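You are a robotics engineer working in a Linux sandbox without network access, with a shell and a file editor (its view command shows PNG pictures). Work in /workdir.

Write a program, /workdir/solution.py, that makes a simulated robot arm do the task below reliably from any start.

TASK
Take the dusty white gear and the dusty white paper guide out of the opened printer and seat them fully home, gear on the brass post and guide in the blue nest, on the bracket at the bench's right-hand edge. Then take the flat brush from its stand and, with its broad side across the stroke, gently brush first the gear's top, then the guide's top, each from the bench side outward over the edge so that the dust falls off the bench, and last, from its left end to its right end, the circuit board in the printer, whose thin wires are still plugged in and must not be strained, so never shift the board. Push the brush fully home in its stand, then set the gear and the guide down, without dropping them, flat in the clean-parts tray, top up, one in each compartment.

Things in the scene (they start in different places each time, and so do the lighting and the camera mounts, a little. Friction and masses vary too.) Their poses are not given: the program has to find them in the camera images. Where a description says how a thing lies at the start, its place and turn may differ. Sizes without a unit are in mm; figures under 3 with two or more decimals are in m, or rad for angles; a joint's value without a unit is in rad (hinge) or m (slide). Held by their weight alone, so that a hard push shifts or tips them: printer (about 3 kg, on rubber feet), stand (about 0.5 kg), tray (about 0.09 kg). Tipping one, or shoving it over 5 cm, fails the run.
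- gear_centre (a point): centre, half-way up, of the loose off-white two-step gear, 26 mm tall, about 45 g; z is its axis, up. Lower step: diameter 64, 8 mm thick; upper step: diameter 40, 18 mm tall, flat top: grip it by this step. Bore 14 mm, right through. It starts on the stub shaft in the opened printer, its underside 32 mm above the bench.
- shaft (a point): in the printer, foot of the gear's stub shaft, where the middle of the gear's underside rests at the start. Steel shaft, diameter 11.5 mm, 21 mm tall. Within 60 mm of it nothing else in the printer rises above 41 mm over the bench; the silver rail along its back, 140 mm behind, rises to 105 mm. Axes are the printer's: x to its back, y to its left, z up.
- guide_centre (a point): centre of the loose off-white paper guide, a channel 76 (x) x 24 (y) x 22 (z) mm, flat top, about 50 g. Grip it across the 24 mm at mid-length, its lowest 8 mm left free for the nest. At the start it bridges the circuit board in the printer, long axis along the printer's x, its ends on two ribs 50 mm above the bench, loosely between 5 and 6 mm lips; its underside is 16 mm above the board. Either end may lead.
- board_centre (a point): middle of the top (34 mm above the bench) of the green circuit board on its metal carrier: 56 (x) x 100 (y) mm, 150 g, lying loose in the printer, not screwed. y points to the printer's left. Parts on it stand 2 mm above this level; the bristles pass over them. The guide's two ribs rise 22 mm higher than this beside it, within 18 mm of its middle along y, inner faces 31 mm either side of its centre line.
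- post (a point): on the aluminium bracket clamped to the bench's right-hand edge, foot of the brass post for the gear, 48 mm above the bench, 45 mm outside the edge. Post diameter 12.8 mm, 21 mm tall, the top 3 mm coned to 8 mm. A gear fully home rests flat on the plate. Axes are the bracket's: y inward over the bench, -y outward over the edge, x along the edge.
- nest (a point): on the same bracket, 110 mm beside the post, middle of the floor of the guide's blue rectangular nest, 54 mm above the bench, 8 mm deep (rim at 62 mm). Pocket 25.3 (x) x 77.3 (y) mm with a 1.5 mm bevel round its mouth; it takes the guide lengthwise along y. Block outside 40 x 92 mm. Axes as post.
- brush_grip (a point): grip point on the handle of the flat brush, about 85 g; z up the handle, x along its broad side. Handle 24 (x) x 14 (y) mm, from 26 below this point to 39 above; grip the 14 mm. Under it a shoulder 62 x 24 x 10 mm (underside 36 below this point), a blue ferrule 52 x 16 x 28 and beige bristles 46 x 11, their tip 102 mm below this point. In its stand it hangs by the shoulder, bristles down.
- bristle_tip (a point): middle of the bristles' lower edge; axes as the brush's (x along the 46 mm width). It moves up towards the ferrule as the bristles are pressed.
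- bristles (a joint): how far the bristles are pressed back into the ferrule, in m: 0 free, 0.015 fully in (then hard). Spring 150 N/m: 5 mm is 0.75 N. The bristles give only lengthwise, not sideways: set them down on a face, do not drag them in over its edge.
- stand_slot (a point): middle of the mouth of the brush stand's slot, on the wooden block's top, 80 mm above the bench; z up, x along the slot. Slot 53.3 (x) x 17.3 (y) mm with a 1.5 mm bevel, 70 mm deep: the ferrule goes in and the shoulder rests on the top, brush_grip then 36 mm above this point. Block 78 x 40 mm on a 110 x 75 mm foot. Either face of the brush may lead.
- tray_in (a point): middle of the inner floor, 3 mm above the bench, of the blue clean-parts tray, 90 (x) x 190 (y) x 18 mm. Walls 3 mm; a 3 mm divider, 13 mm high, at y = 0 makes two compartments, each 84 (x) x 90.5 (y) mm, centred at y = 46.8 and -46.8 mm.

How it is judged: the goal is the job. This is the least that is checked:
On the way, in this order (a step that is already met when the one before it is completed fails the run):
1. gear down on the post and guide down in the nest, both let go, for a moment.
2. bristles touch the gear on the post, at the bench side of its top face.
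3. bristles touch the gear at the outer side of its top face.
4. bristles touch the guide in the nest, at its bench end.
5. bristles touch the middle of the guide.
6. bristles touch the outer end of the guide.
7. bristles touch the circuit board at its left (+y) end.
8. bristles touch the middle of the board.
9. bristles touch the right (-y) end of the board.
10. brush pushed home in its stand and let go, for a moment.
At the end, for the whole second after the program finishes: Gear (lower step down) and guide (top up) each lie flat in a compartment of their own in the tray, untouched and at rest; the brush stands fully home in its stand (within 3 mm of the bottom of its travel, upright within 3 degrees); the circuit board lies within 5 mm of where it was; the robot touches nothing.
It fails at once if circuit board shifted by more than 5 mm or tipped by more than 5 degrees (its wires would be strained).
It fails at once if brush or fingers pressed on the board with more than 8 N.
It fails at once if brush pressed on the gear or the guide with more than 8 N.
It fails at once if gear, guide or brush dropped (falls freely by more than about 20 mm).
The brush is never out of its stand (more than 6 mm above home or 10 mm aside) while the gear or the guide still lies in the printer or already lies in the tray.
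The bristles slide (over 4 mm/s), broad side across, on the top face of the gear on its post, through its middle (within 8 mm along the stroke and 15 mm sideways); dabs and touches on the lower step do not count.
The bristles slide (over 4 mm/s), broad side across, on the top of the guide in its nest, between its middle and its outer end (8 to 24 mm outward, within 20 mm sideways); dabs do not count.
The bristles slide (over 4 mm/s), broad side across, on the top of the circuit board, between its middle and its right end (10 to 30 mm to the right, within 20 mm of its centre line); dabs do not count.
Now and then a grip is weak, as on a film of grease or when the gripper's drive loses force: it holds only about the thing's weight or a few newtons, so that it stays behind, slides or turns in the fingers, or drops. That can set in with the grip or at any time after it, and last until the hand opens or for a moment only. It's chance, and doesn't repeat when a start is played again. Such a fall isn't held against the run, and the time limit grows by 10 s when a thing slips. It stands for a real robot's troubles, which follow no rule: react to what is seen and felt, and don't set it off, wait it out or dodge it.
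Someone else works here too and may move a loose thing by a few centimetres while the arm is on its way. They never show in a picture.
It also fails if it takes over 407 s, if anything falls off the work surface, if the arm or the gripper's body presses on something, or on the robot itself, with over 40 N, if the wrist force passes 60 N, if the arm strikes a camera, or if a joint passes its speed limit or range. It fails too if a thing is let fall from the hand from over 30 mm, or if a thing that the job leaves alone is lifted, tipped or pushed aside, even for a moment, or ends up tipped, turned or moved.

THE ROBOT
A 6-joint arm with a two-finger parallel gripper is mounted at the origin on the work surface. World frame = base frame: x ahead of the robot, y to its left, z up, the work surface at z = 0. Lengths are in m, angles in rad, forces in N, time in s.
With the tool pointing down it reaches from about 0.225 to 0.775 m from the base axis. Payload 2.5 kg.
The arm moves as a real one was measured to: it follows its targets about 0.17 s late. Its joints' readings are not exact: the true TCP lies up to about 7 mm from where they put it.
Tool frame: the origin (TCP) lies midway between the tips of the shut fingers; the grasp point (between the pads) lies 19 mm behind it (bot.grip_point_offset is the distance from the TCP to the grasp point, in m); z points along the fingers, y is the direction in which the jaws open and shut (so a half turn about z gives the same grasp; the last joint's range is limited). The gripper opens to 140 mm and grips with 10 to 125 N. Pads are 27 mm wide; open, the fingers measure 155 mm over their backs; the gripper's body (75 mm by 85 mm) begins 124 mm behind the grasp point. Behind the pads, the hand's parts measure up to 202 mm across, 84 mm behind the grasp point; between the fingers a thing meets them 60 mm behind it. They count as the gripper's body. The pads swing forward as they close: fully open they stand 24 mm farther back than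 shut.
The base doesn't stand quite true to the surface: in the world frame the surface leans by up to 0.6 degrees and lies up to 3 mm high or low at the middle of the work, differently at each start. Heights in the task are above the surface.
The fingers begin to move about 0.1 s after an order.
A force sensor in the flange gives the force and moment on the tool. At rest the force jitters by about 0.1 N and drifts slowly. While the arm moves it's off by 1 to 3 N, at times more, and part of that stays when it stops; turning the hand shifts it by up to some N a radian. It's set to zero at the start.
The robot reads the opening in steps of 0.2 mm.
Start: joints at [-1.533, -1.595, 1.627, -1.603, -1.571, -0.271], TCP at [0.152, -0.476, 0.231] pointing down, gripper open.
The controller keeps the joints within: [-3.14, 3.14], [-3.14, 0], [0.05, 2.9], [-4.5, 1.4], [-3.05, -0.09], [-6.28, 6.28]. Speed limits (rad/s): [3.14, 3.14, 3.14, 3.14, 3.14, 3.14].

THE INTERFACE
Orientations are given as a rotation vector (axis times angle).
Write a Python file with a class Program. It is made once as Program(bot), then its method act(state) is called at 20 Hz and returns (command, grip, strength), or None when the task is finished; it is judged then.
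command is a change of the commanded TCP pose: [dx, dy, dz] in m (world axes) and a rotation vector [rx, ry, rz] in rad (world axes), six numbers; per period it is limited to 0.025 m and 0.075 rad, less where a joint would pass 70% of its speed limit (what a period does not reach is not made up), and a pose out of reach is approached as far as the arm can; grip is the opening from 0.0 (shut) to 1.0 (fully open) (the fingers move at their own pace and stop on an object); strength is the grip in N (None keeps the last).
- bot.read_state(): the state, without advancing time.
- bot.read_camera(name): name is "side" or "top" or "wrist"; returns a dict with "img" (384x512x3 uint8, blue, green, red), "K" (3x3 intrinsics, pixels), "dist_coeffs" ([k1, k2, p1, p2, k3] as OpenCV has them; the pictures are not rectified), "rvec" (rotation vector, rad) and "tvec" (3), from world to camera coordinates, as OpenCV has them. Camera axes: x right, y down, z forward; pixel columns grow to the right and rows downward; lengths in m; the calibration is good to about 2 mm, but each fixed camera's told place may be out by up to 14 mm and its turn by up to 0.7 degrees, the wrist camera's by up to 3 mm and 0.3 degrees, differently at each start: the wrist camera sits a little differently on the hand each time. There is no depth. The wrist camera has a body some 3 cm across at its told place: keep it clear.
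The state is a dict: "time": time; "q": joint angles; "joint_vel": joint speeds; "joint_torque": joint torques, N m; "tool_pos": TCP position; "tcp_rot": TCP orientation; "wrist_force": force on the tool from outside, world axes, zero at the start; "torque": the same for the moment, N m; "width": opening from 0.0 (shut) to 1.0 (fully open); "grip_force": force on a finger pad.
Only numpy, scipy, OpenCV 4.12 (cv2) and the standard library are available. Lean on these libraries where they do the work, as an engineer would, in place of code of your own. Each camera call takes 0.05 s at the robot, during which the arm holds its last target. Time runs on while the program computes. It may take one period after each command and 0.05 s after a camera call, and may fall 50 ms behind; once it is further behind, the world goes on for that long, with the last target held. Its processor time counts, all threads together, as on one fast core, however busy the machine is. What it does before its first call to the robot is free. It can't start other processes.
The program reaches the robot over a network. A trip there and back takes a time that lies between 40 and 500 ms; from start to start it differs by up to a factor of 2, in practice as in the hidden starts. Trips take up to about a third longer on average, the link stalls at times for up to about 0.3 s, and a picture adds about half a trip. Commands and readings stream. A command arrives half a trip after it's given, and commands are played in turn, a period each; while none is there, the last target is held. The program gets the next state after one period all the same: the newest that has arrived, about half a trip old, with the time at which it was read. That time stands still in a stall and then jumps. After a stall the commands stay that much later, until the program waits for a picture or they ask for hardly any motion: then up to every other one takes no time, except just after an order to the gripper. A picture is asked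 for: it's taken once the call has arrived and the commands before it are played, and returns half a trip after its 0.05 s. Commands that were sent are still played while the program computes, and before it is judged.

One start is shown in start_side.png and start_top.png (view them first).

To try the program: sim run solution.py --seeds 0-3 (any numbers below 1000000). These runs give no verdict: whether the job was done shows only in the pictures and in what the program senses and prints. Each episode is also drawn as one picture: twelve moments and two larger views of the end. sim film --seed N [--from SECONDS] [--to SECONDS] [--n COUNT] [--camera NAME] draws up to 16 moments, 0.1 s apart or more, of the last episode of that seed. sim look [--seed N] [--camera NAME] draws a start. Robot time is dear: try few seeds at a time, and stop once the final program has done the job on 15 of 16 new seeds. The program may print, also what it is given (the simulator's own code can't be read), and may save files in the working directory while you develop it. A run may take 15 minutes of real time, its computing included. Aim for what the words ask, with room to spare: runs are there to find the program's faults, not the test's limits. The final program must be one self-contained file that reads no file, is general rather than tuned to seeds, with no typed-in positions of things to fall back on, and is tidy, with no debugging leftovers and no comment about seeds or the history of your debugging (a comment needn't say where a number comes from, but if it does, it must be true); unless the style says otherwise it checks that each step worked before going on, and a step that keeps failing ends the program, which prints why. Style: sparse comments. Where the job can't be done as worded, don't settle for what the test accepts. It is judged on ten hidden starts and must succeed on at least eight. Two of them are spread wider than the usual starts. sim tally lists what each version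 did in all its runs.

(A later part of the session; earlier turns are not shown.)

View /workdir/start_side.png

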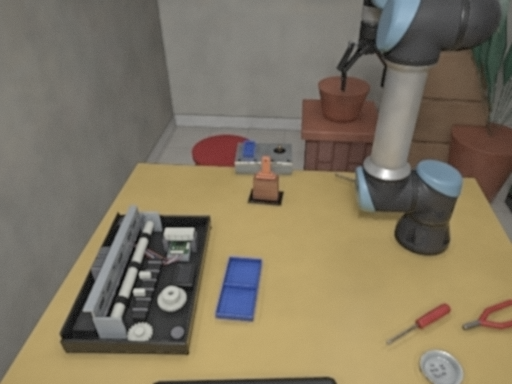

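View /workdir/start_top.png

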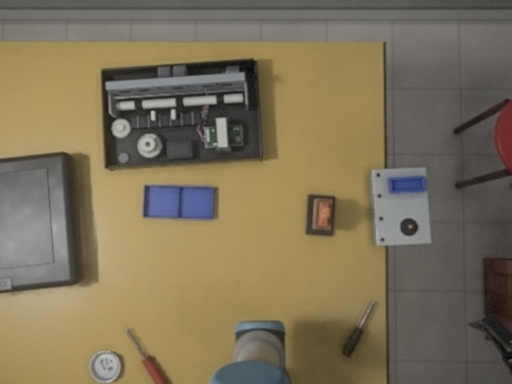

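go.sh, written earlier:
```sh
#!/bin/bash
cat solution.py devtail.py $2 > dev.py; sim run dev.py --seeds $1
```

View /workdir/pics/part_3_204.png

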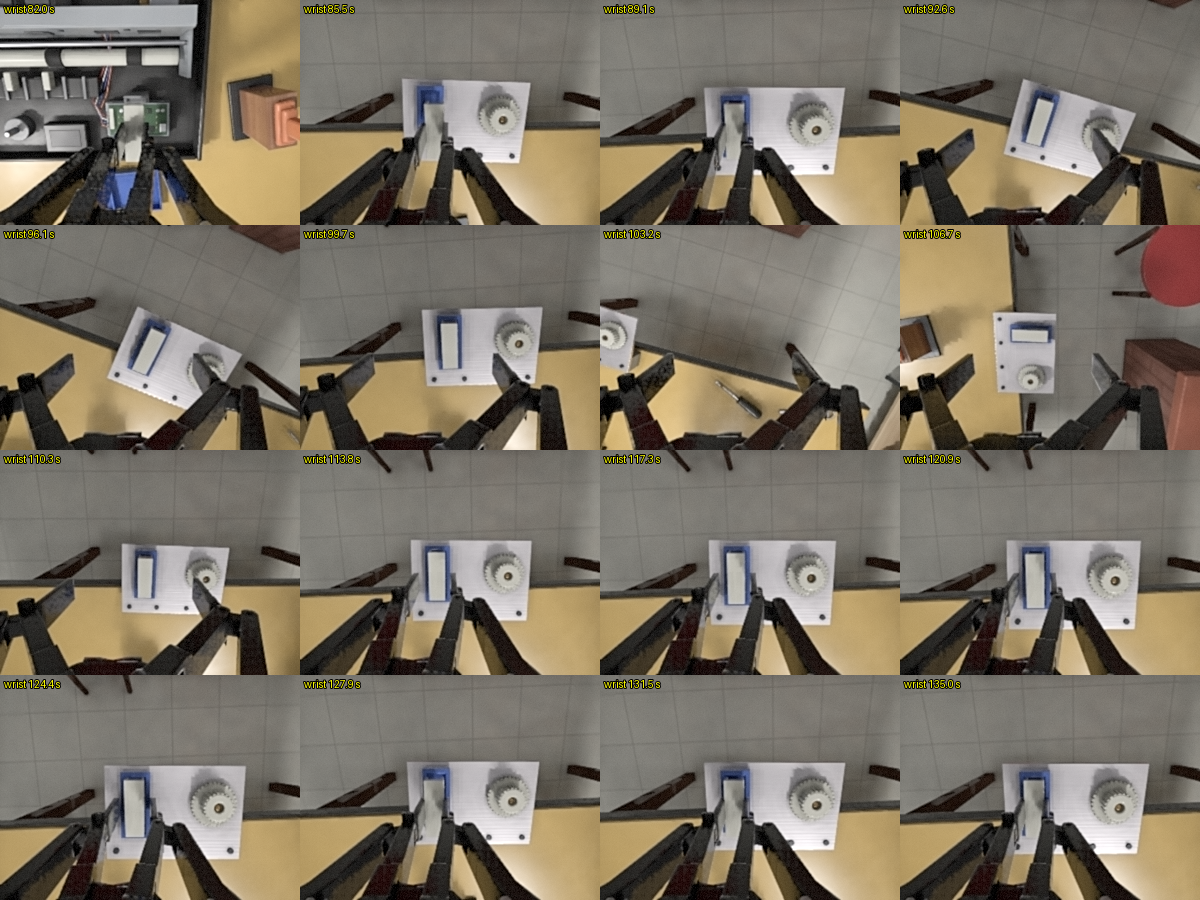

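```bash
cd /workdir && sim film --seed 204 --from 77 --to 92 --n 16 --camera wrist; sim film --seed 204 --from 131 --to 141 --n 4 --camera wrist
```

```text
picture: /workdir/pics/part_4_204.png
picture: /workdir/pics/part_5_204.png
```

View /workdir/pics/part_4_204.png

View /workdir/pics/part_5_204.png

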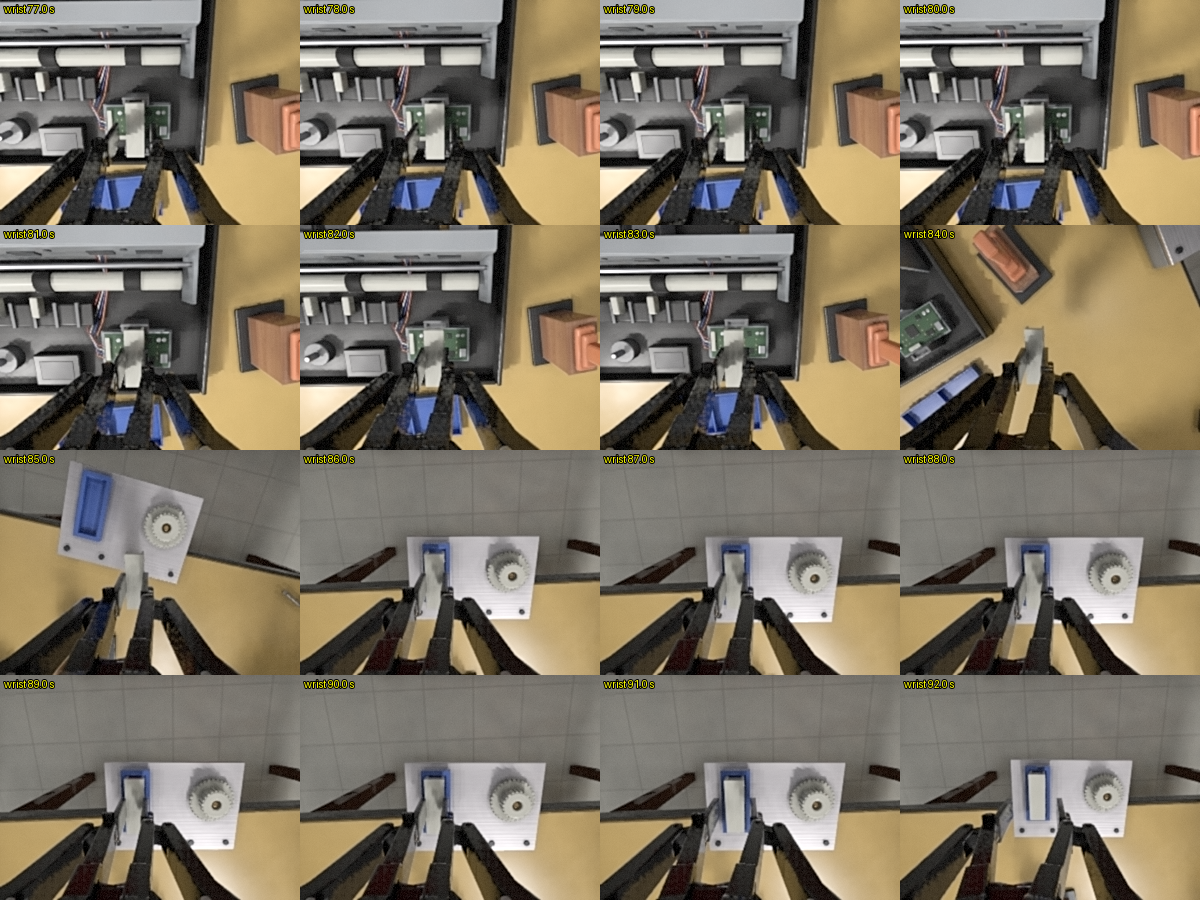

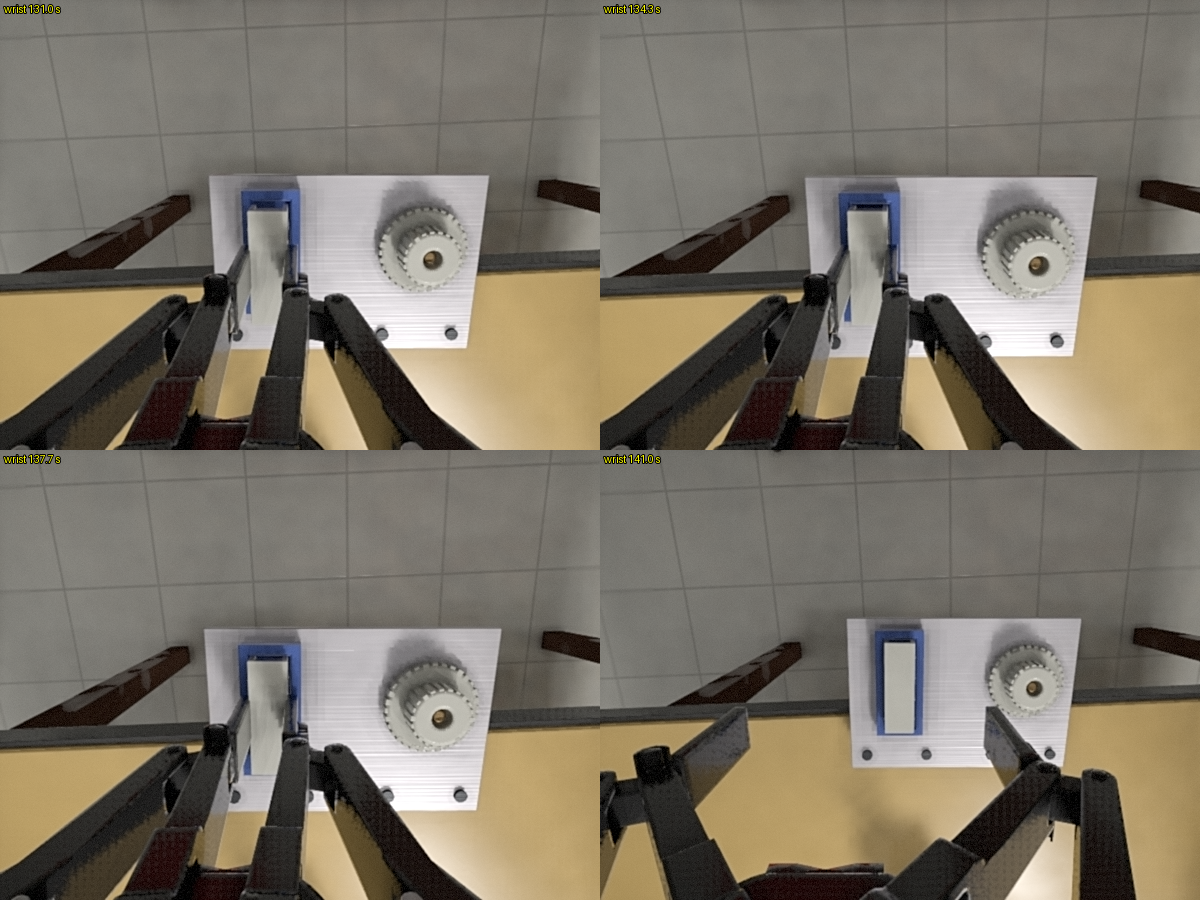

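```bash
cd /workdir && cat go.sh; cat devtail.py; cat an.py | head -70; ./go.sh 204 2>&1 | tail -20
```

```text
#!/bin/bash
cat solution.py devtail.py $2 > dev.py; sim run dev.py --seeds $1

import pickle as _pk, sys as _sys
np.set_printoptions(precision=2,suppress=True,linewidth=200)
_P=Program; _LOG=dict(shots=[],st=[],fits=[]); _fit=fit; _Vi=View.__init__
def _vi(s,shot,mount=None,riders=()):
    _Vi(s,shot,mount,riders); s.idx=len(_LOG['shots']); _LOG['shots'].append(dict(shot=shot,mount=mount,riders=list(riders),t=_now(),who=_who()))
View.__init__=_vi
def _now(): return _LOG['st'][-1]['time'] if _LOG['st'] else 0
def _who():
    f=_sys._getframe(2); o=[]
    while f and f.f_code.co_name!='act': o.append(f.f_code.co_name); f=f.f_back
    return '/'.join(n for n in o[::-1] if n not in('run','retry','look'))
def fit(views,outlines,pose,*a,**k):
    r=_fit(views,outlines,pose,*a,**k)
    name=[n for n,t in globals().items() if isinstance(t,Thing) and t.outlines is outlines] or [n for n,t in globals().items() if t is outlines]
    _LOG['fits'].append(dict(t=_now(),who=_who(),name=name[0] if name else '?',views=[v.idx for v in views],cams=[v.to_cam for v in views],seed=pose,pose=r.pose,solids=[o.solid for o in outlines],share=r.share,me=r.mount_error))
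    return r
class Program(_P):
    def brush_board(s):
        b0=s.where['board'].copy(); v=s.bring(b0 @ shift(x=-55, z=55) @ inv(BRISTLE_TIP))
        yield from _P.brush_board(s)
        b1=s.where['board'].copy(); yield from s.travel(v); yield from s.sight(BOARD)
        print('DEV board shift',offset(b1,s.where['board'])[:2],'handle',round(s.handle_top,1),'slid',round(s.slid,1))
    def act(s,state):
        g=s.job;names=[]
        while g is not None and hasattr(g,'gi_code'): names.append(g.gi_code.co_name); g=g.gi_yieldfrom
        _LOG['st'].append(dict(state,cmd=s.arm.target[:3,3].copy(),op=s.arm.opening,who='/'.join(n for n in names if n not in('run','retry','step')),held=s.held and s.held.name))
        r=None
        try: r=_P.act(s,state)
        finally:
            if _LOG['shots'] and (r is None or len(_LOG['st'])%10==0):
                fn='d/log_%05d.pkl'%(abs(_LOG['shots'][0]['shot']['tvec'][1])*1e7%1e5)
                if not _N: print(fn)
                with open(fn,'ab' if _N else 'wb') as f: _pk.dump({k:v[_N.get(k,0):] for k,v in _LOG.items()},f)
                _N.update({k:len(v) for k,v in _LOG.items()})
        return r
_N={}
import sys,pickle,glob,os
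from solution import *; import solution as S
from dbg import *
np.set_printoptions(precision=2,suppress=True,linewidth=200)
def load(k=None):
    fn=max(glob.glob('d/log_*'),key=os.path.getmtime) if k in(None,'-') else f'd/log_{k}.pkl'
    L=dict(shots=[],st=[],fits=[]); f=open(fn,'rb')
    while True:
        try: d=pickle.load(f)
        except Exception: return L
        for k in L: L[k]+=d[k]
def view(L,i,cam=None):
    s=L['shots'][i]; v=View(s['shot'],s['mount'],s['riders']); v.img=s['shot']['img']
    if cam is not None: v.to_cam=cam
    elif s['mount'] is not None:
        me=[f['me'] for f in L['fits'] if f['me'] is not None and len(f['me'])]; v.correct(me[-1])
    return v
def ps(T): return f"{T[:3,3]*1e3} r{np.degrees(rotvec_of(inv(level(T))@T))[:2]} yaw {np.degrees(yaw_of(T)):.2f}"
def outl(n):
    t=getattr(S,n); return t.outlines if isinstance(t,Thing) else t
def fits(L,t0=0,t1=999,draw=True):
    out=[]
    for f in L['fits']:
        if 'survey' in f['who'] or not t0<=f['t']<=t1: continue
        print(f"{f['t']:.0f} {f['who']} {f['name']} {f['views']} {ps(f['pose'])} d{offset(f['seed'],f['pose'])} sh {f['share']:.2f}", f['me']*1e3 if f['me'] is not None and len(f['me']) else '')
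        if draw and (draw=='all' or f['name']!='?'):
            im=overlay(view(L,f['views'][-1],f['cams'][-1]),outl(f['name']) if f['name']!='?' else [Outline(x,light,keep=lambda p:p[:,0]>9) for x in f['solids']],f['pose'],size=330)
            cv2.putText(im,f"{f['t']:.0f} {f['name']} {f['share']:.2f}",(3,14),0,.5,(0,255,255),1); out.append(im)
    if out: sheet(out[:36],6)
def trace(L,t0,t1,k=4):
    for s in L['st'][::k]:
        if t0<=s['time']<=t1: print(f"{s['time']:.2f} {s['who'][-38:]:38s}",s['cmd']*1e3,(s['tool_pos']-s['cmd'])*1e3,s['wrist_force'],f"w{s['width']*140:.1f} g{s['grip_force']:.1f}")
def phases(L,t0=0,t1=999):
    import itertools
    for w,g in itertools.groupby(L['st'],lambda s:s['who'].replace('/wait','').replace('/settle','')):
        g=list(g); F=np.array([s['wrist_force'] for s in g])
        if t0<=g[0]['time']<=t1: print(f"{g[0]['time']:.1f} {len(g)/20:.1f} {w:45s}",g[-1]['tool_pos']*1e3,F[-3:].mean(0),f"fz {F[:,2].min():.1f} {F[:,2].max():.1f} w{g[-1]['width']*140:.1f} g{g[-1]['grip_force']:.1f}")
if __name__=='__main__':
    L=load(sys.argv[2]); globals()[sys.argv[1]](L,*[eval(a) for a in sys.argv[3:]])
seed 204: ran (266.49 s, 3.65 s of it while the program computed)
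  peaks (forces smoothed over 0.04 s; joint_speed as a share of its limit): {'wrist_N': 19.98, 'joint_speed': 0.52}
  printed:
    d/log_05764.pkl
    DEV board shift [-0.04 -0.05] handle -1.7 slid -1.1
    Done.
seed 204 drawn, picture: /workdir/pics/film_45_204.png
1 run
```

```bash
cd /workdir && python3 an.py fits 05764 25 105; python3 an.py trace 05764 84 96 3
```

```text
27 measure_bracket/locate NEST [5, 6] [ 565.16 -379.21   59.34] r[0. 0.] yaw -1.93 d[ 0.06 -0.03  0.11] sh 1.00 
33 mount_part/locate/sight/detect GEAR [7] [544.06 314.35  38.59] r[0. 0.] yaw -6.17 d[-0.01 -2.92  6.59] sh 0.93 
36 mount_part/locate GEAR [7, 8] [543.89 313.73  40.86] r[0. 0.] yaw -6.17 d[-0.1  -0.63  2.26] sh 0.93 
66 mount_part/insert/confirm/lies_at SEATED_GEAR [9] [ 454.8  -375.16   52.34] r[0. 0.] yaw -1.93 d[-0.09  0.24 -1.04] sh 1.00 
71 mount_part/locate/sight/detect GUIDE [10] [549.32 112.95  54.14] r[0. 0.] yaw -3.31 d[ 0.11 -1.6   4.14] sh 1.00 
74 mount_part/locate GUIDE [10, 11] [549.08 112.07  57.08] r[0. 0.] yaw -3.48 d[-0.2  -0.9   2.93] sh 0.99 
74 mount_part BOARD [10, 11] [548.31 111.46  40.89] r[0. 0.] yaw -3.12 d[-0.73 -0.65 -0.19] sh 0.84 
97 mount_part/insert/confirm/lies_at GUIDE [12] [ 565.23 -379.17   57.79] r[0. 0.] yaw -91.79 d[-0.04  0.06 -1.55] sh 1.00 
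101 brush_all/locate/sight/detect STAND [13] [547.81 -92.65  80.88] r[0. 0.] yaw 9.29 d[-0.61  2.11  0.88] sh 0.74 
104 brush_all/locate STAND [13, 14] [546.2  -88.67  86.44] r[-0.12 -0.83] yaw 8.74 d[-0.94  4.19  5.56] sh 0.89 
104 brush_all/lies_at BRUSH [14] [545.49 -88.68  90.07] r[0. 0.] yaw 8.56 d[-0.7   0.09  3.63] sh 0.93 
84.15 mount_part/travel/move                 [ 432.38 -238.24  111.38] [-23.55 156.64   0.15] [-0.5   0.61  0.78] w21.9 g35.3
84.28 mount_part/travel/move                 [ 461.31 -276.38  111.38] [-60.05 158.75   0.08] [-0.66 -0.31 -0.88] w21.9 g35.3
84.40 mount_part/travel/move                 [ 492.41 -310.21  111.38] [-90.56 156.32   0.22] [-1.43  0.64 -0.27] w21.9 g35.3
84.50 mount_part/travel/move                 [ 521.33 -338.58  111.38] [-113.09  155.94    0.4 ] [-1.27  0.03 -0.48] w21.9 g35.3
84.68 mount_part/travel/move                 [ 544.61 -360.34  111.38] [-112.65  126.84    0.75] [-0.61 -0.1  -0.84] w21.9 g35.3
84.90 mount_part/travel/move                 [ 559.79 -374.29  111.38] [-94.76  94.4    0.23] [ 1.09 -1.59 -0.68] w21.9 g35.3
85.05 mount_part/travel/move                 [ 565.16 -379.21  111.38] [-88.18  85.67   0.19] [-1.7   1.44 -1.36] w21.9 g35.3
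85.18 mount_part/travel/move                 [ 565.16 -379.21  105.86] [-66.13  62.8    6.14] [-0.5   0.17 -0.99] w21.9 g35.3
85.30 mount_part/travel/move                 [ 565.16 -379.21  100.34] [-45.38  42.36  11.55] [ 0.03 -0.06 -1.62] w21.9 g35.3
85.47 mount_part/insert/enter/move           [ 565.16 -379.21   95.84] [-19.59  17.98  15.72] [-0.13  0.09 -0.73] w21.9 g35.3
85.64 mount_part/insert/enter/move           [ 565.16 -379.21   91.34] [-5.12  4.58 19.9 ] [ 0.12  0.3  -1.25] w21.9 g35.3
85.80 unt_part/insert/enter/tare/settle/wait [ 565.16 -379.21   91.34] [-0.83  0.72 18.05] [ 0.15  0.03 -0.01] w21.9 g35.3
85.88 unt_part/insert/enter/tare/settle/wait [ 565.16 -379.21   91.34] [-0.33  0.27 14.92] [-0.27  0.4  -0.82] w21.9 g35.3
86.10 unt_part/insert/enter/tare/settle/wait [ 565.16 -379.21   91.34] [-0.05  0.06  7.99] [-0.26  0.03 -0.13] w21.9 g35.3
86.26 unt_part/insert/enter/tare/settle/wait [ 565.16 -379.21   91.34] [-0.08  0.07  2.54] [-0.39  0.33 -0.62] w21.9 g35.3
86.39 unt_part/insert/enter/tare/settle/wait [ 565.16 -379.21   91.34] [-0.09  0.08  0.44] [-0.39 -0.03 -0.72] w21.9 g35.3
86.56 mount_part/insert/enter/tare/wait      [ 565.16 -379.21   91.34] [-0.05  0.05 -0.01] [-0.31 -0.09 -0.11] w21.9 g35.3
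86.71 mount_part/insert/enter/tare/wait      [ 565.16 -379.21   91.34] [-0.04  0.04 -0.06] [ 0.02  0.11 -0.21] w21.9 g35.3
86.86 mount_part/insert/enter/feel           [ 565.16 -379.21   90.26] [-0.04  0.05  1.01] [ 0.06  0.2  -0.41] w21.9 g35.3
87.01 mount_part/insert/enter/feel           [ 565.16 -379.21   89.46] [-0.05  0.05  1.79] [-0.11  0.13 -0.23] w21.9 g35.3
87.14 mount_part/insert/enter/feel           [ 565.16 -379.21   89.45] [-0.03  0.05  1.77] [ 0.14  0.32 -0.11] w21.9 g35.3
87.30 mount_part/insert/enter/feel           [ 565.16 -379.21   89.14] [-0.02  0.05  1.38] [ 0.09  0.11 -0.3 ] w21.9 g35.3
87.44 mount_part/insert/enter/feel           [ 565.16 -379.21   88.09] [-0.06  0.05  1.6 ] [-0.08 -0.08 -0.12] w21.9 g35.3
87.60 mount_part/insert/enter/feel           [ 565.16 -379.21   87.66] [-0.06  0.05  1.75] [-0.18  0.24 -0.29] w21.9 g35.3
87.70 mount_part/insert/enter/feel           [ 565.16 -379.21   87.56] [-0.05  0.04  1.76] [-0.18  0.19 -0.1 ] w21.9 g35.3
87.89 mount_part/insert/enter/feel           [ 565.16 -379.21   87.07] [-0.05  0.04  1.44] [-0.3   0.08 -0.45] w21.9 g35.3
88.00 mount_part/insert/enter/feel           [ 565.16 -379.21   86.4 ] [-0.04  0.05  1.59] [ 0.17 -0.07 -0.49] w21.9 g35.3
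88.20 mount_part/insert/enter/feel           [ 565.16 -379.21   85.8 ] [-0.05  0.04  1.74] [-0.29 -0.12 -0.26] w21.9 g35.3
88.34 mount_part/insert/enter/feel           [ 565.16 -379.21   85.59] [-0.04  0.04  1.63] [-0.12 -0.14 -0.22] w21.9 g35.3
88.51 mount_part/insert/enter/feel           [ 565.16 -379.21   84.9 ] [-0.05  0.04  1.6 ] [-0.16  0.34 -0.44] w21.9 g35.3
88.62 mount_part/insert/enter/feel           [ 565.16 -379.21   84.42] [-0.05  0.06  1.59] [-0.29 -0.25 -0.17] w21.9 g35.3
88.80 mount_part/insert/enter/feel           [ 565.16 -379.21   83.9 ] [-0.04  0.06  1.7 ] [-0.1   0.02 -0.41] w21.9 g35.3
88.94 mount_part/insert/enter/feel           [ 565.16 -379.21   83.51] [-0.04  0.05  1.61] [-0.32 -0.23 -0.57] w21.9 g35.3
89.09 mount_part/insert/enter/feel           [ 565.16 -379.21   82.83] [-0.05  0.05  1.67] [-0.07 -0.07 -0.24] w21.9 g35.3
89.22 mount_part/insert/enter/feel           [ 565.16 -379.21   82.39] [-0.06  0.06  1.68] [-0.72  0.15 -0.21] w21.9 g35.3
89.34 mount_part/insert/enter/feel           [ 565.16 -379.21   82.1 ] [-0.04  0.05  1.67] [-0.29 -0.23 -0.81] w21.9 g35.3
89.51 mount_part/insert/enter/feel           [ 565.16 -379.21   81.48] [-0.06  0.04  1.68] [-0.22  0.12 -0.24] w21.9 g35.3
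89.67 mount_part/insert/enter/feel           [ 565.16 -379.21   81.  ] [-0.04  0.06  1.56] [-0.24  0.21 -0.78] w21.9 g35.3
89.83 mount_part/insert/enter/feel           [ 565.16 -379.21   80.48] [-0.05  0.06  1.69] [ 0.28  0.26 -0.92] w21.9 g35.3
89.97 mount_part/insert/enter/feel           [ 565.16 -379.21   80.12] [-0.05  0.03  1.62] [ 0.07  0.21 -0.42] w21.9 g35.3
90.12 mount_part/insert/enter/feel           [ 565.16 -379.21   79.58] [-0.05  0.05  1.64] [-0.09 -0.06 -0.59] w21.9 g35.3
90.30 mount_part/insert/enter/feel           [ 565.16 -379.21   78.91] [-0.05  0.03  1.69] [-0.45  0.58 -0.74] w21.9 g35.3
90.46 mount_part/insert/enter/feel           [ 565.16 -379.21   78.51] [-0.05  0.05  1.65] [-0.    0.77 -0.59] w21.9 g35.3
90.61 mount_part/insert/enter/feel           [ 565.16 -379.21   78.04] [-0.04  0.06  1.62] [-0.43  0.4  -0.36] w21.9 g35.3
90.75 mount_part/insert/enter/feel           [ 565.16 -379.21   77.49] [-0.06  0.05  1.62] [-0.02  0.3  -0.63] w21.9 g35.3
90.88 mount_part/insert/enter/feel           [ 565.16 -379.21   77.07] [-0.04  0.06  1.65] [-0.33 -0.1  -0.42] w21.9 g35.3
91.01 mount_part/insert/enter/feel           [ 565.16 -379.21   76.68] [-0.04  0.06  1.66] [ 0.14  0.38 -0.35] w21.9 g35.3
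91.17 mount_part/insert/enter/feel           [ 565.16 -379.21   76.19] [-0.05  0.04  1.63] [-0.21  0.06 -0.85] w21.9 g35.3
91.28 mount_part/insert/enter/feel           [ 565.16 -379.21   75.82] [-0.04  0.05  1.58] [ 0.11  0.33 -0.21] w21.9 g35.3
91.51 mount_part/insert/enter/feel           [ 565.16 -379.21   75.01] [-0.05  0.04  1.65] [ 0.37 -0.01 -0.36] w21.9 g35.3
91.64 mount_part/insert/enter/feel           [ 565.16 -379.21   74.59] [-0.04  0.06  1.69] [-0.05  0.06 -0.17] w21.9 g35.3
91.81 mount_part/insert/enter/feel           [ 565.16 -379.21   74.22] [-0.05  0.04  1.67] [ 0.33  0.12 -0.22] w21.9 g35.3
91.95 mount_part/insert/enter/feel           [ 565.16 -379.21   73.73] [-0.05  0.04  1.56] [-0.16  0.25 -0.23] w21.9 g35.3
92.02 mount_part/insert/enter/feel           [ 565.16 -379.21   73.34] [-0.06  0.04  1.67] [ 0.12  0.21 -0.24] w21.9 g35.3
92.26 mount_part/insert/enter/feel           [ 565.16 -379.21   73.34] [-0.05  0.04  0.87] [ 0.01  0.23 -0.55] w21.9 g35.3
92.39 mount_part/insert/enter/feel           [ 565.16 -379.21   73.34] [-0.06  0.06  0.58] [-0.2   0.16 -0.33] w21.9 g35.3
92.53 mount_part/insert/enter/feel           [ 565.16 -379.21   73.34] [-0.05  0.04  0.46] [-0.04 -0.06 -0.59] w21.9 g35.3
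92.69 mount_part/insert/feel                 [ 565.16 -379.21   72.9 ] [-0.05  0.05  0.49] [-0.15 -0.05 -0.24] w21.9 g35.3
92.86 mount_part/insert/feel                 [ 565.16 -379.21   72.84] [-0.05  0.06  0.44] [-0.02  0.13  0.02] w21.9 g35.3
92.97 mount_part/insert/feel                 [ 565.16 -379.21   72.84] [-0.04  0.07  0.41] [-0.22  0.15 -0.53] w21.9 g35.3
93.12 mount_part/insert/feel                 [ 565.16 -379.21   72.84] [-0.04  0.04  0.33] [-0.42  0.22 -0.33] w21.9 g35.3
93.31 mount_part/insert/feel                 [ 565.16 -379.21   72.32] [-0.04  0.05  0.51] [-0.22  0.02 -0.56] w21.9 g35.3
93.46 mount_part/insert/feel                 [ 565.16 -379.21   71.54] [-0.05  0.05  1.23] [ 0.01 -0.09 -0.4 ] w21.9 g35.3
93.58 mount_part/insert/feel                 [ 565.16 -379.21   71.46] [-0.06  0.04  1.3 ] [-0.1  0.2 -0.6] w21.9 g35.3
93.75 mount_part/insert/feel                 [ 565.16 -379.21   71.43] [-0.04  0.05  0.96] [-0.13 -0.04 -0.48] w21.9 g35.3
93.91 mount_part/insert/feel                 [ 565.16 -379.21   70.65] [-0.05  0.06  1.05] [-0.23  0.11 -0.37] w21.9 g35.3
93.96 mount_part/insert/feel                 [ 565.16 -379.21   70.4 ] [-0.06  0.06  1.16] [-0.29 -0.24 -0.41] w21.9 g35.3
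93.99 mount_part/insert/feel                 [ 565.16 -379.21   70.19] [-0.07  0.06  1.3 ] [-0.16 -0.13 -0.39] w21.9 g35.3
94.26 mount_part/insert/feel                 [ 565.16 -379.21   69.84] [-0.04  0.04  1.3 ] [-0.01  0.12  0.05] w21.9 g35.4
94.49 mount_part/insert/feel                 [ 565.16 -379.21   69.74] [ 0.02 -0.02  1.27] [-0.46  0.01  2.27] w21.9 g35.6
94.65 mount_part/insert/feel                 [ 565.16 -379.21   69.6 ] [ 0.14 -0.1   1.27] [-0.71  0.09  5.47] w21.9 g35.9
94.81 mount_part/insert/feel                 [ 565.16 -379.21   69.51] [ 0.27 -0.2   1.29] [-0.87  0.65  8.33] w21.9 g36.1
94.94 mount_part/insert/release/ease/move    [ 565.16 -379.21   70.35] [ 0.34 -0.25  0.41] [-0.93  1.2   9.86] w21.9 g36.3
95.08 mount_part/insert/release/ease/wait    [ 565.16 -379.21   70.8 ] [ 0.41 -0.28 -0.06] [-1.39  1.33 10.77] w21.9 g36.3
95.17 mount_part/insert/release/ease/wait    [ 565.16 -379.21   70.8 ] [ 0.41 -0.29 -0.08] [-1.75  1.38 11.79] w21.9 g36.4
95.41 mount_part/insert/release/jaws/wait    [ 565.16 -379.21   70.8 ] [ 0.35 -0.21  0.08] [ 0.83 -0.    4.15] w21.9 g35.8
95.56 mount_part/insert/release/jaws/wait    [ 565.16 -379.21   70.8 ] [ 0.19 -0.15  0.21] [ 0.64 -0.07  2.27] w21.9 g35.6
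95.69 mount_part/insert/release/jaws/wait    [ 565.16 -379.21   70.8 ] [ 0.14 -0.12  0.23] [ 0.37 -0.34  2.23] w21.9 g35.6
95.84 mount_part/insert/release/jaws/wait    [ 565.16 -379.21   70.8 ] [-0.02  0.02 -0.  ] [ 0.09 -0.11  0.42] w39.7 g0.0
95.94 mount_part/insert/release/move         [ 565.16 -379.21   77.36] [-0.01  0.01 -6.56] [0.24 0.16 0.02] w40.0 g0.0
```

```bash
cd /workdir && sim run solution.py --seeds 208-211 2>&1 | tail -60; python3 -c "
import cv2,numpy as np,glob
ims=[cv2.imread(f'pics/film_44_{s}.png')[675:] for s in (205,206,207)]
cv2.imwrite('d/ends.png',np.vstack(ims))"
```

View /workdir/d/ends.png

```text
seed 208: ran (238.97 s, 3.35 s of it while the program computed)
  peaks (forces smoothed over 0.04 s; joint_speed as a share of its limit): {'wrist_N': 20.8, 'joint_speed': 0.57}
  printed:
    71 s, mount_part: a thing slipped out of the fingers
    Done.
seed 209: ran (248.87 s, 3.48 s of it while the program computed)
  peaks (forces smoothed over 0.04 s; joint_speed as a share of its limit): {'wrist_N': 18.13, 'joint_speed': 0.55}
  printed:
    weak grip on the guide: gripping again
    Done.
seed 210: ran (235.07 s, 3.35 s of it while the program computed)
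  peaks (forces smoothed over 0.04 s; joint_speed as a share of its limit): {'wrist_N': 20.5, 'joint_speed': 0.51}; upsets: ['tray was moved 23 mm at 28.6 s']
  printed:
    Done.
seed 211: ran (246.45 s, 3.31 s of it while the program computed)
  peaks (forces smoothed over 0.04 s; joint_speed as a share of its limit): {'wrist_N': 19.99, 'joint_speed': 0.53}; upsets: ['tray was moved 22 mm at 15.8 s']
  printed:
    weak grip on the gear: gripping again
    Done.
seed 208 drawn, picture: /workdir/pics/film_49_208.png
seed 209 drawn, picture: /workdir/pics/film_49_209.png
seed 210 drawn, picture: /workdir/pics/film_49_210.png
seed 211 drawn, picture: /workdir/pics/film_49_211.png
4 run
```

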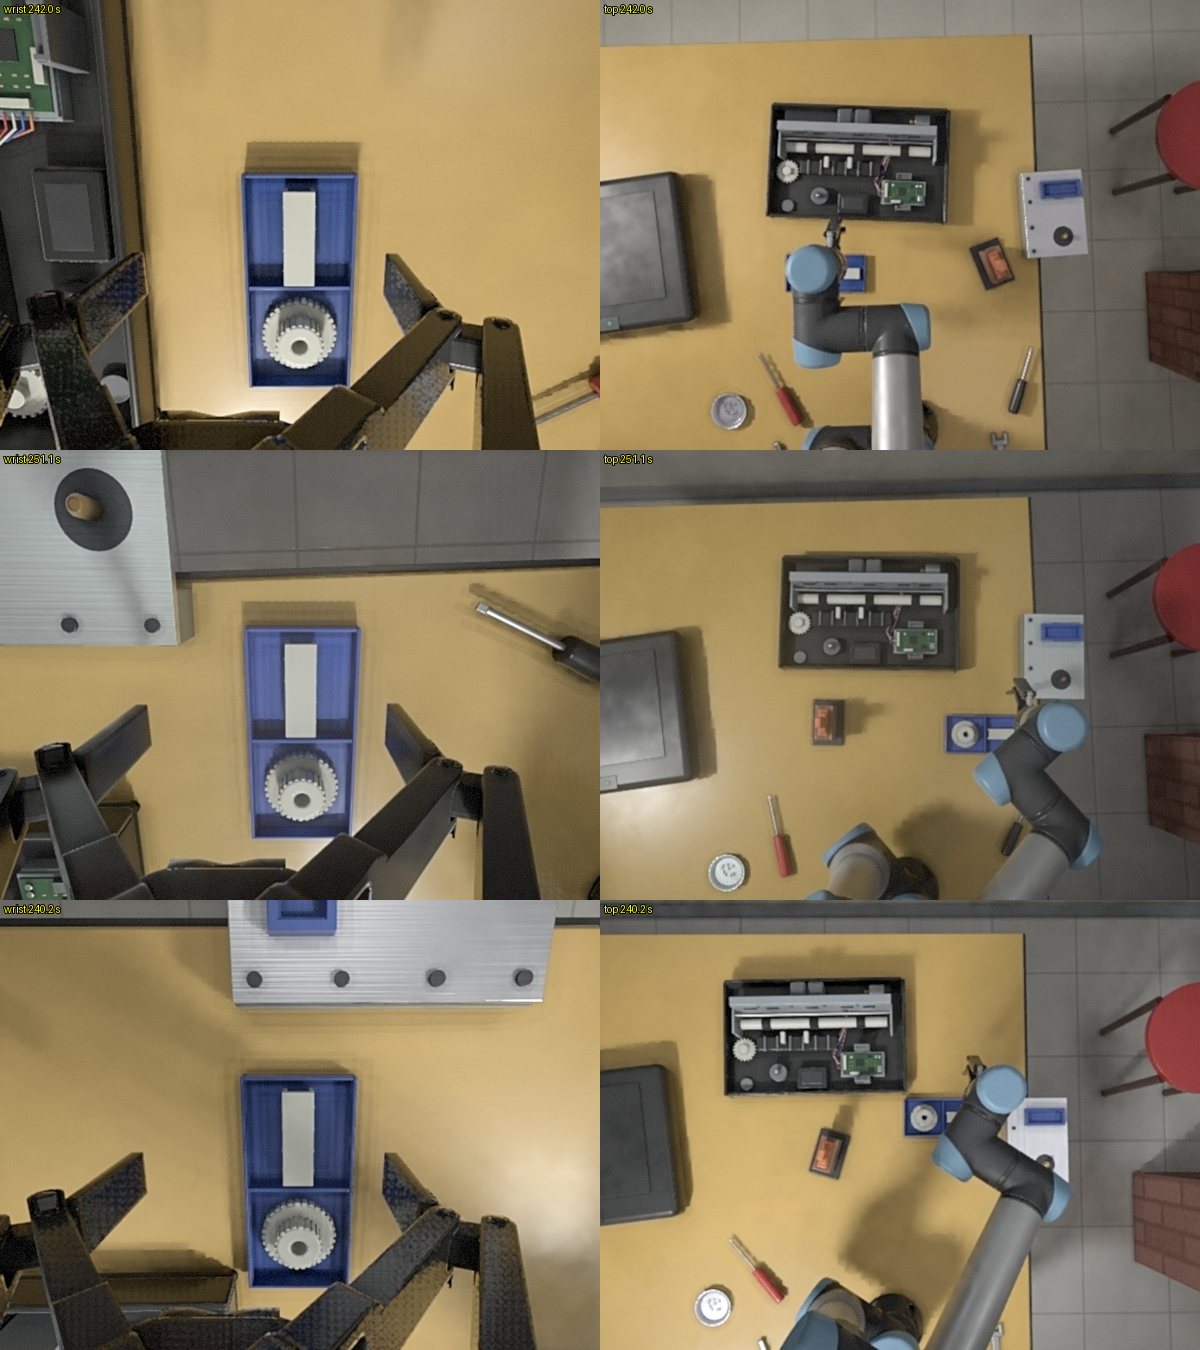

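```bash
cd /workdir && sim film --seed 208 --from 67 --to 82 --n 16 --camera wrist; sim run solution.py --seeds 212-215 2>&1 | tail -60; python3 -c "
import cv2,numpy as np,glob
for n,r in (('a',range(208,212)),('b',range(212,216))):
  ims=[cv2.imread(glob.glob(f'pics/film_*_{s}.png')[0])[675:] for s in r]
  cv2.imwrite(f'd/ends_{n}.png',np.vstack(ims))"; sim tally | tail -15; md5sum solution.py
```

View /workdir/d/ends_a.png

View /workdir/d/ends_b.png

```text
picture: /workdir/pics/part_6_208.png
seed 212: ran (272.34 s, 3.42 s of it while the program computed)
  peaks (forces smoothed over 0.04 s; joint_speed as a share of its limit): {'wrist_N': 18.08, 'joint_speed': 0.56}
  printed:
    Done.
seed 213: ran (274.76 s, 3.33 s of it while the program computed)
  peaks (forces smoothed over 0.04 s; joint_speed as a share of its limit): {'wrist_N': 17.42, 'joint_speed': 0.54}
  printed:
    Done.
seed 214: ran (265.91 s, 3.58 s of it while the program computed)
  peaks (forces smoothed over 0.04 s; joint_speed as a share of its limit): {'wrist_N': 23.34, 'joint_speed': 0.59}; upsets: ['tray was moved 24 mm at 28.1 s']
  printed:
    Done.
seed 215: ran (293.27 s, 3.76 s of it while the program computed)
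  peaks (forces smoothed over 0.04 s; joint_speed as a share of its limit): {'wrist_N': 21.76, 'joint_speed': 0.53}; upsets: ['tray was moved 25 mm at 6.3 s']
  printed:
    116 s, brush_all: the brush is not held firmly
    Done.
seed 212 drawn, picture: /workdir/pics/film_53_212.png
seed 213 drawn, picture: /workdir/pics/film_53_213.png
seed 214 drawn, picture: /workdir/pics/film_53_214.png
seed 215 drawn, picture: /workdir/pics/film_53_215.png
4 run
versions 1-3: 4 runs
version 4, dev.py: 1 runs, on seeds 0; peak wrist force 62 N, highest fall 0 mm, largest shift of a thing to be left alone 0 mm
version 5, dev.py: 1 runs, on seeds 1; peak wrist force 53 N, highest fall 2 mm, largest shift of a thing to be left alone 0 mm
version 6, dev.py: 4 runs, on seeds 2-5; peak wrist force 30 N, highest fall 10 mm, largest shift of a thing to be left alone 0 mm
version 7, dev.py: 4 runs, on seeds 2-5; peak wrist force 29 N, highest fall 0 mm, largest shift of a thing to be left alone 0 mm
version 8, dev.py: 3 runs, on seeds 6-8; peak wrist force 30 N, highest fall 685 mm, largest shift of a thing to be left alone 0 mm
version 9, dev.py: 4 runs, on seeds 9-12; peak wrist force 20 N, highest fall 0 mm, largest shift of a thing to be left alone 0 mm
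version 10, dev.py: 3 runs, on seeds 13-15; peak wrist force 61 N, highest fall 63 mm, largest shift of a thing to be left alone 1 mm
version 11, dev.py: 2 runs, on seeds 16-17; peak wrist force 63 N, highest fall 25 mm, largest shift of a thing to be left alone 0 mm
version 12, dev.py: 2 runs, on seeds 16-17; peak wrist force 20 N, highest fall 3 mm, largest shift of a thing to be left alone 0 mm
version 13, dev.py: 6 runs, on seeds 20-25; peak wrist force 25 N, highest fall 0 mm, largest shift of a thing to be left alone 0 mm
version 14, dev.py: 3 runs, on seeds 25-26,204; peak wrist force 20 N, highest fall 0 mm, largest shift of a thing to be left alone 0 mm
version 15, solution.py as it stands: 16 runs, on seeds 200-215; peak wrist force 26 N, highest fall 6 mm, largest shift of a thing to be left alone 0 mm
46c77dbd2c42c8ba06bcff75bc9bed66  solution.py
```

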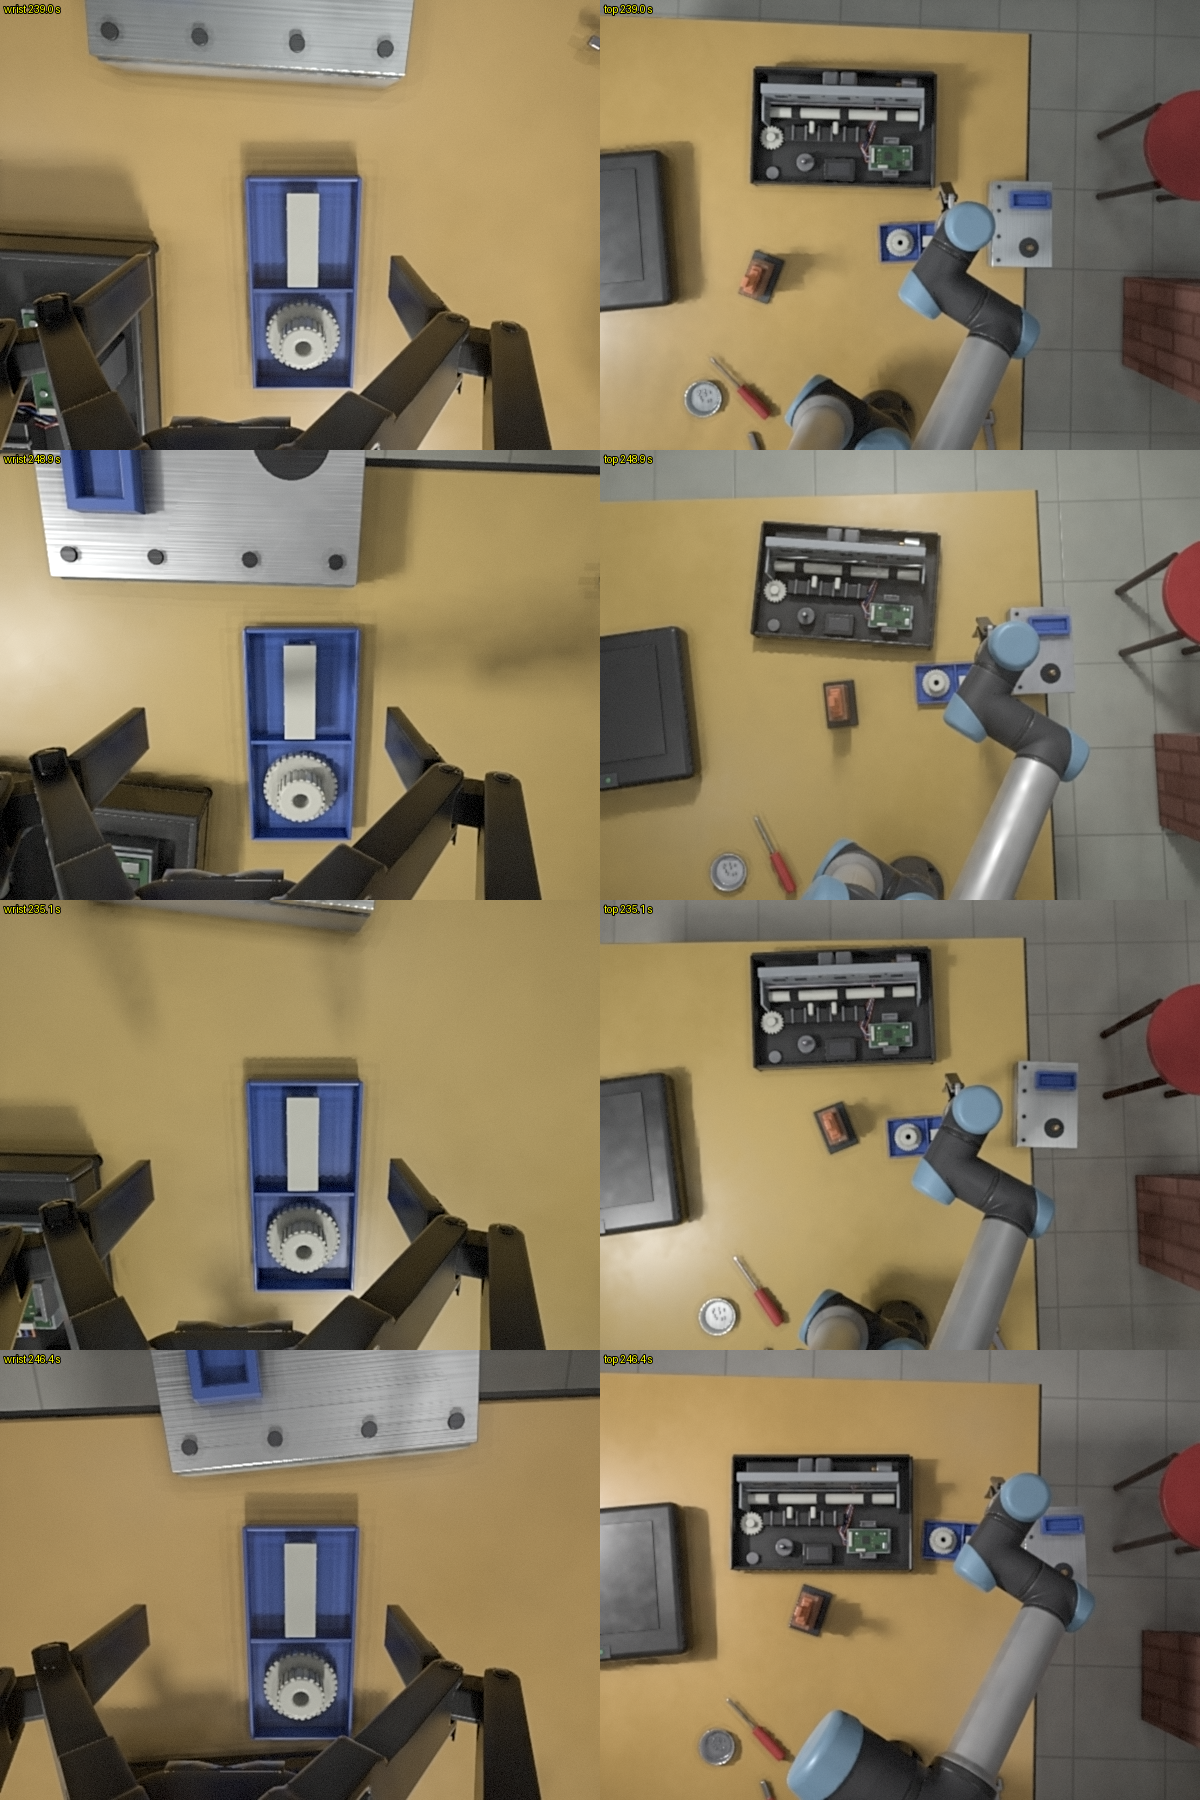

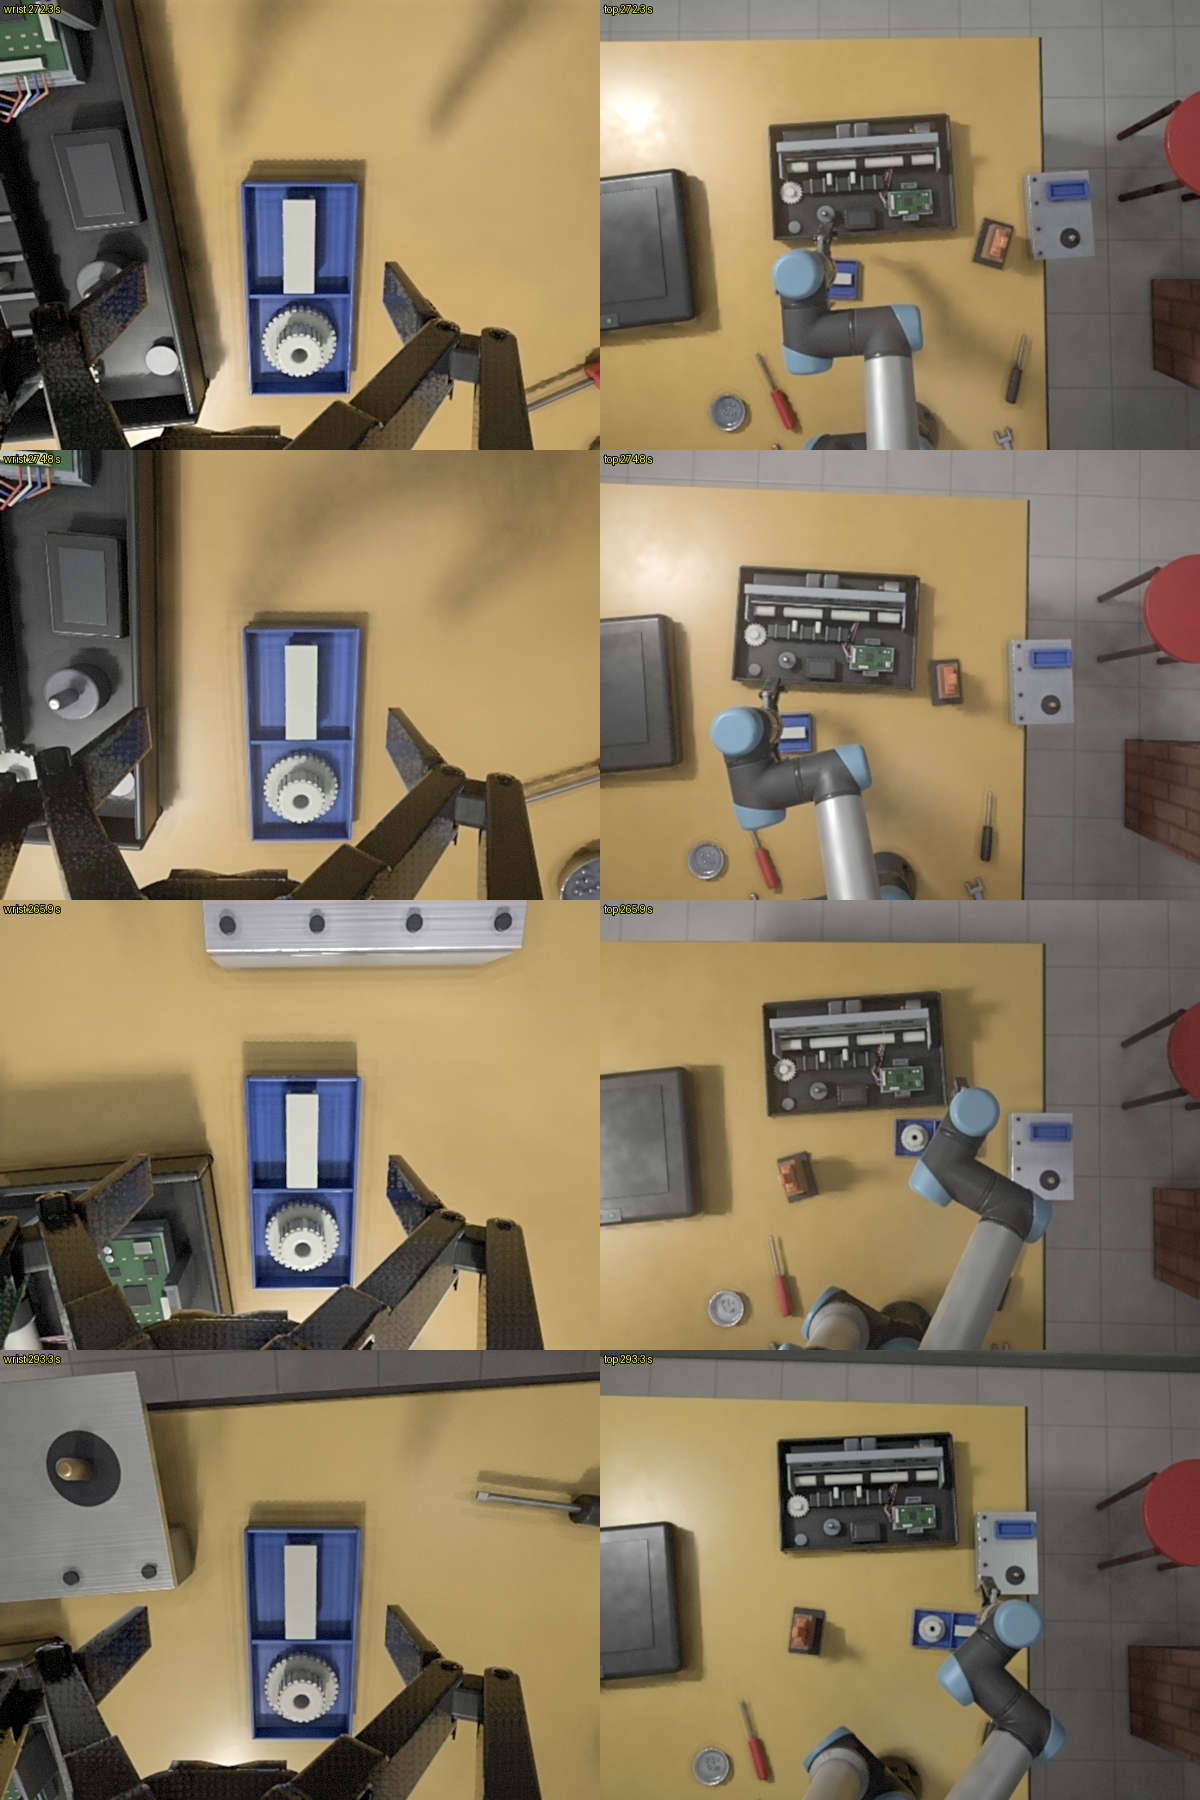

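View /workdir/pics/part_6_208.png

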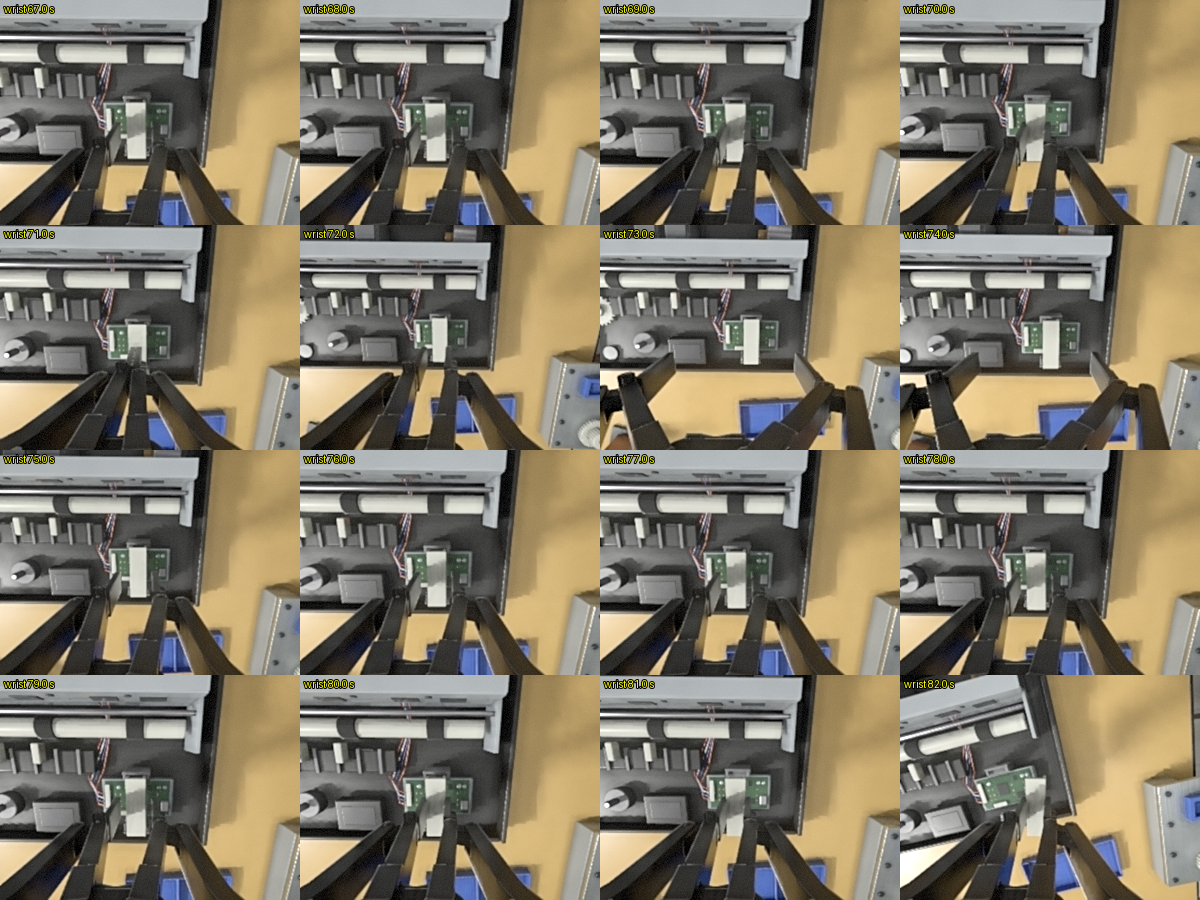

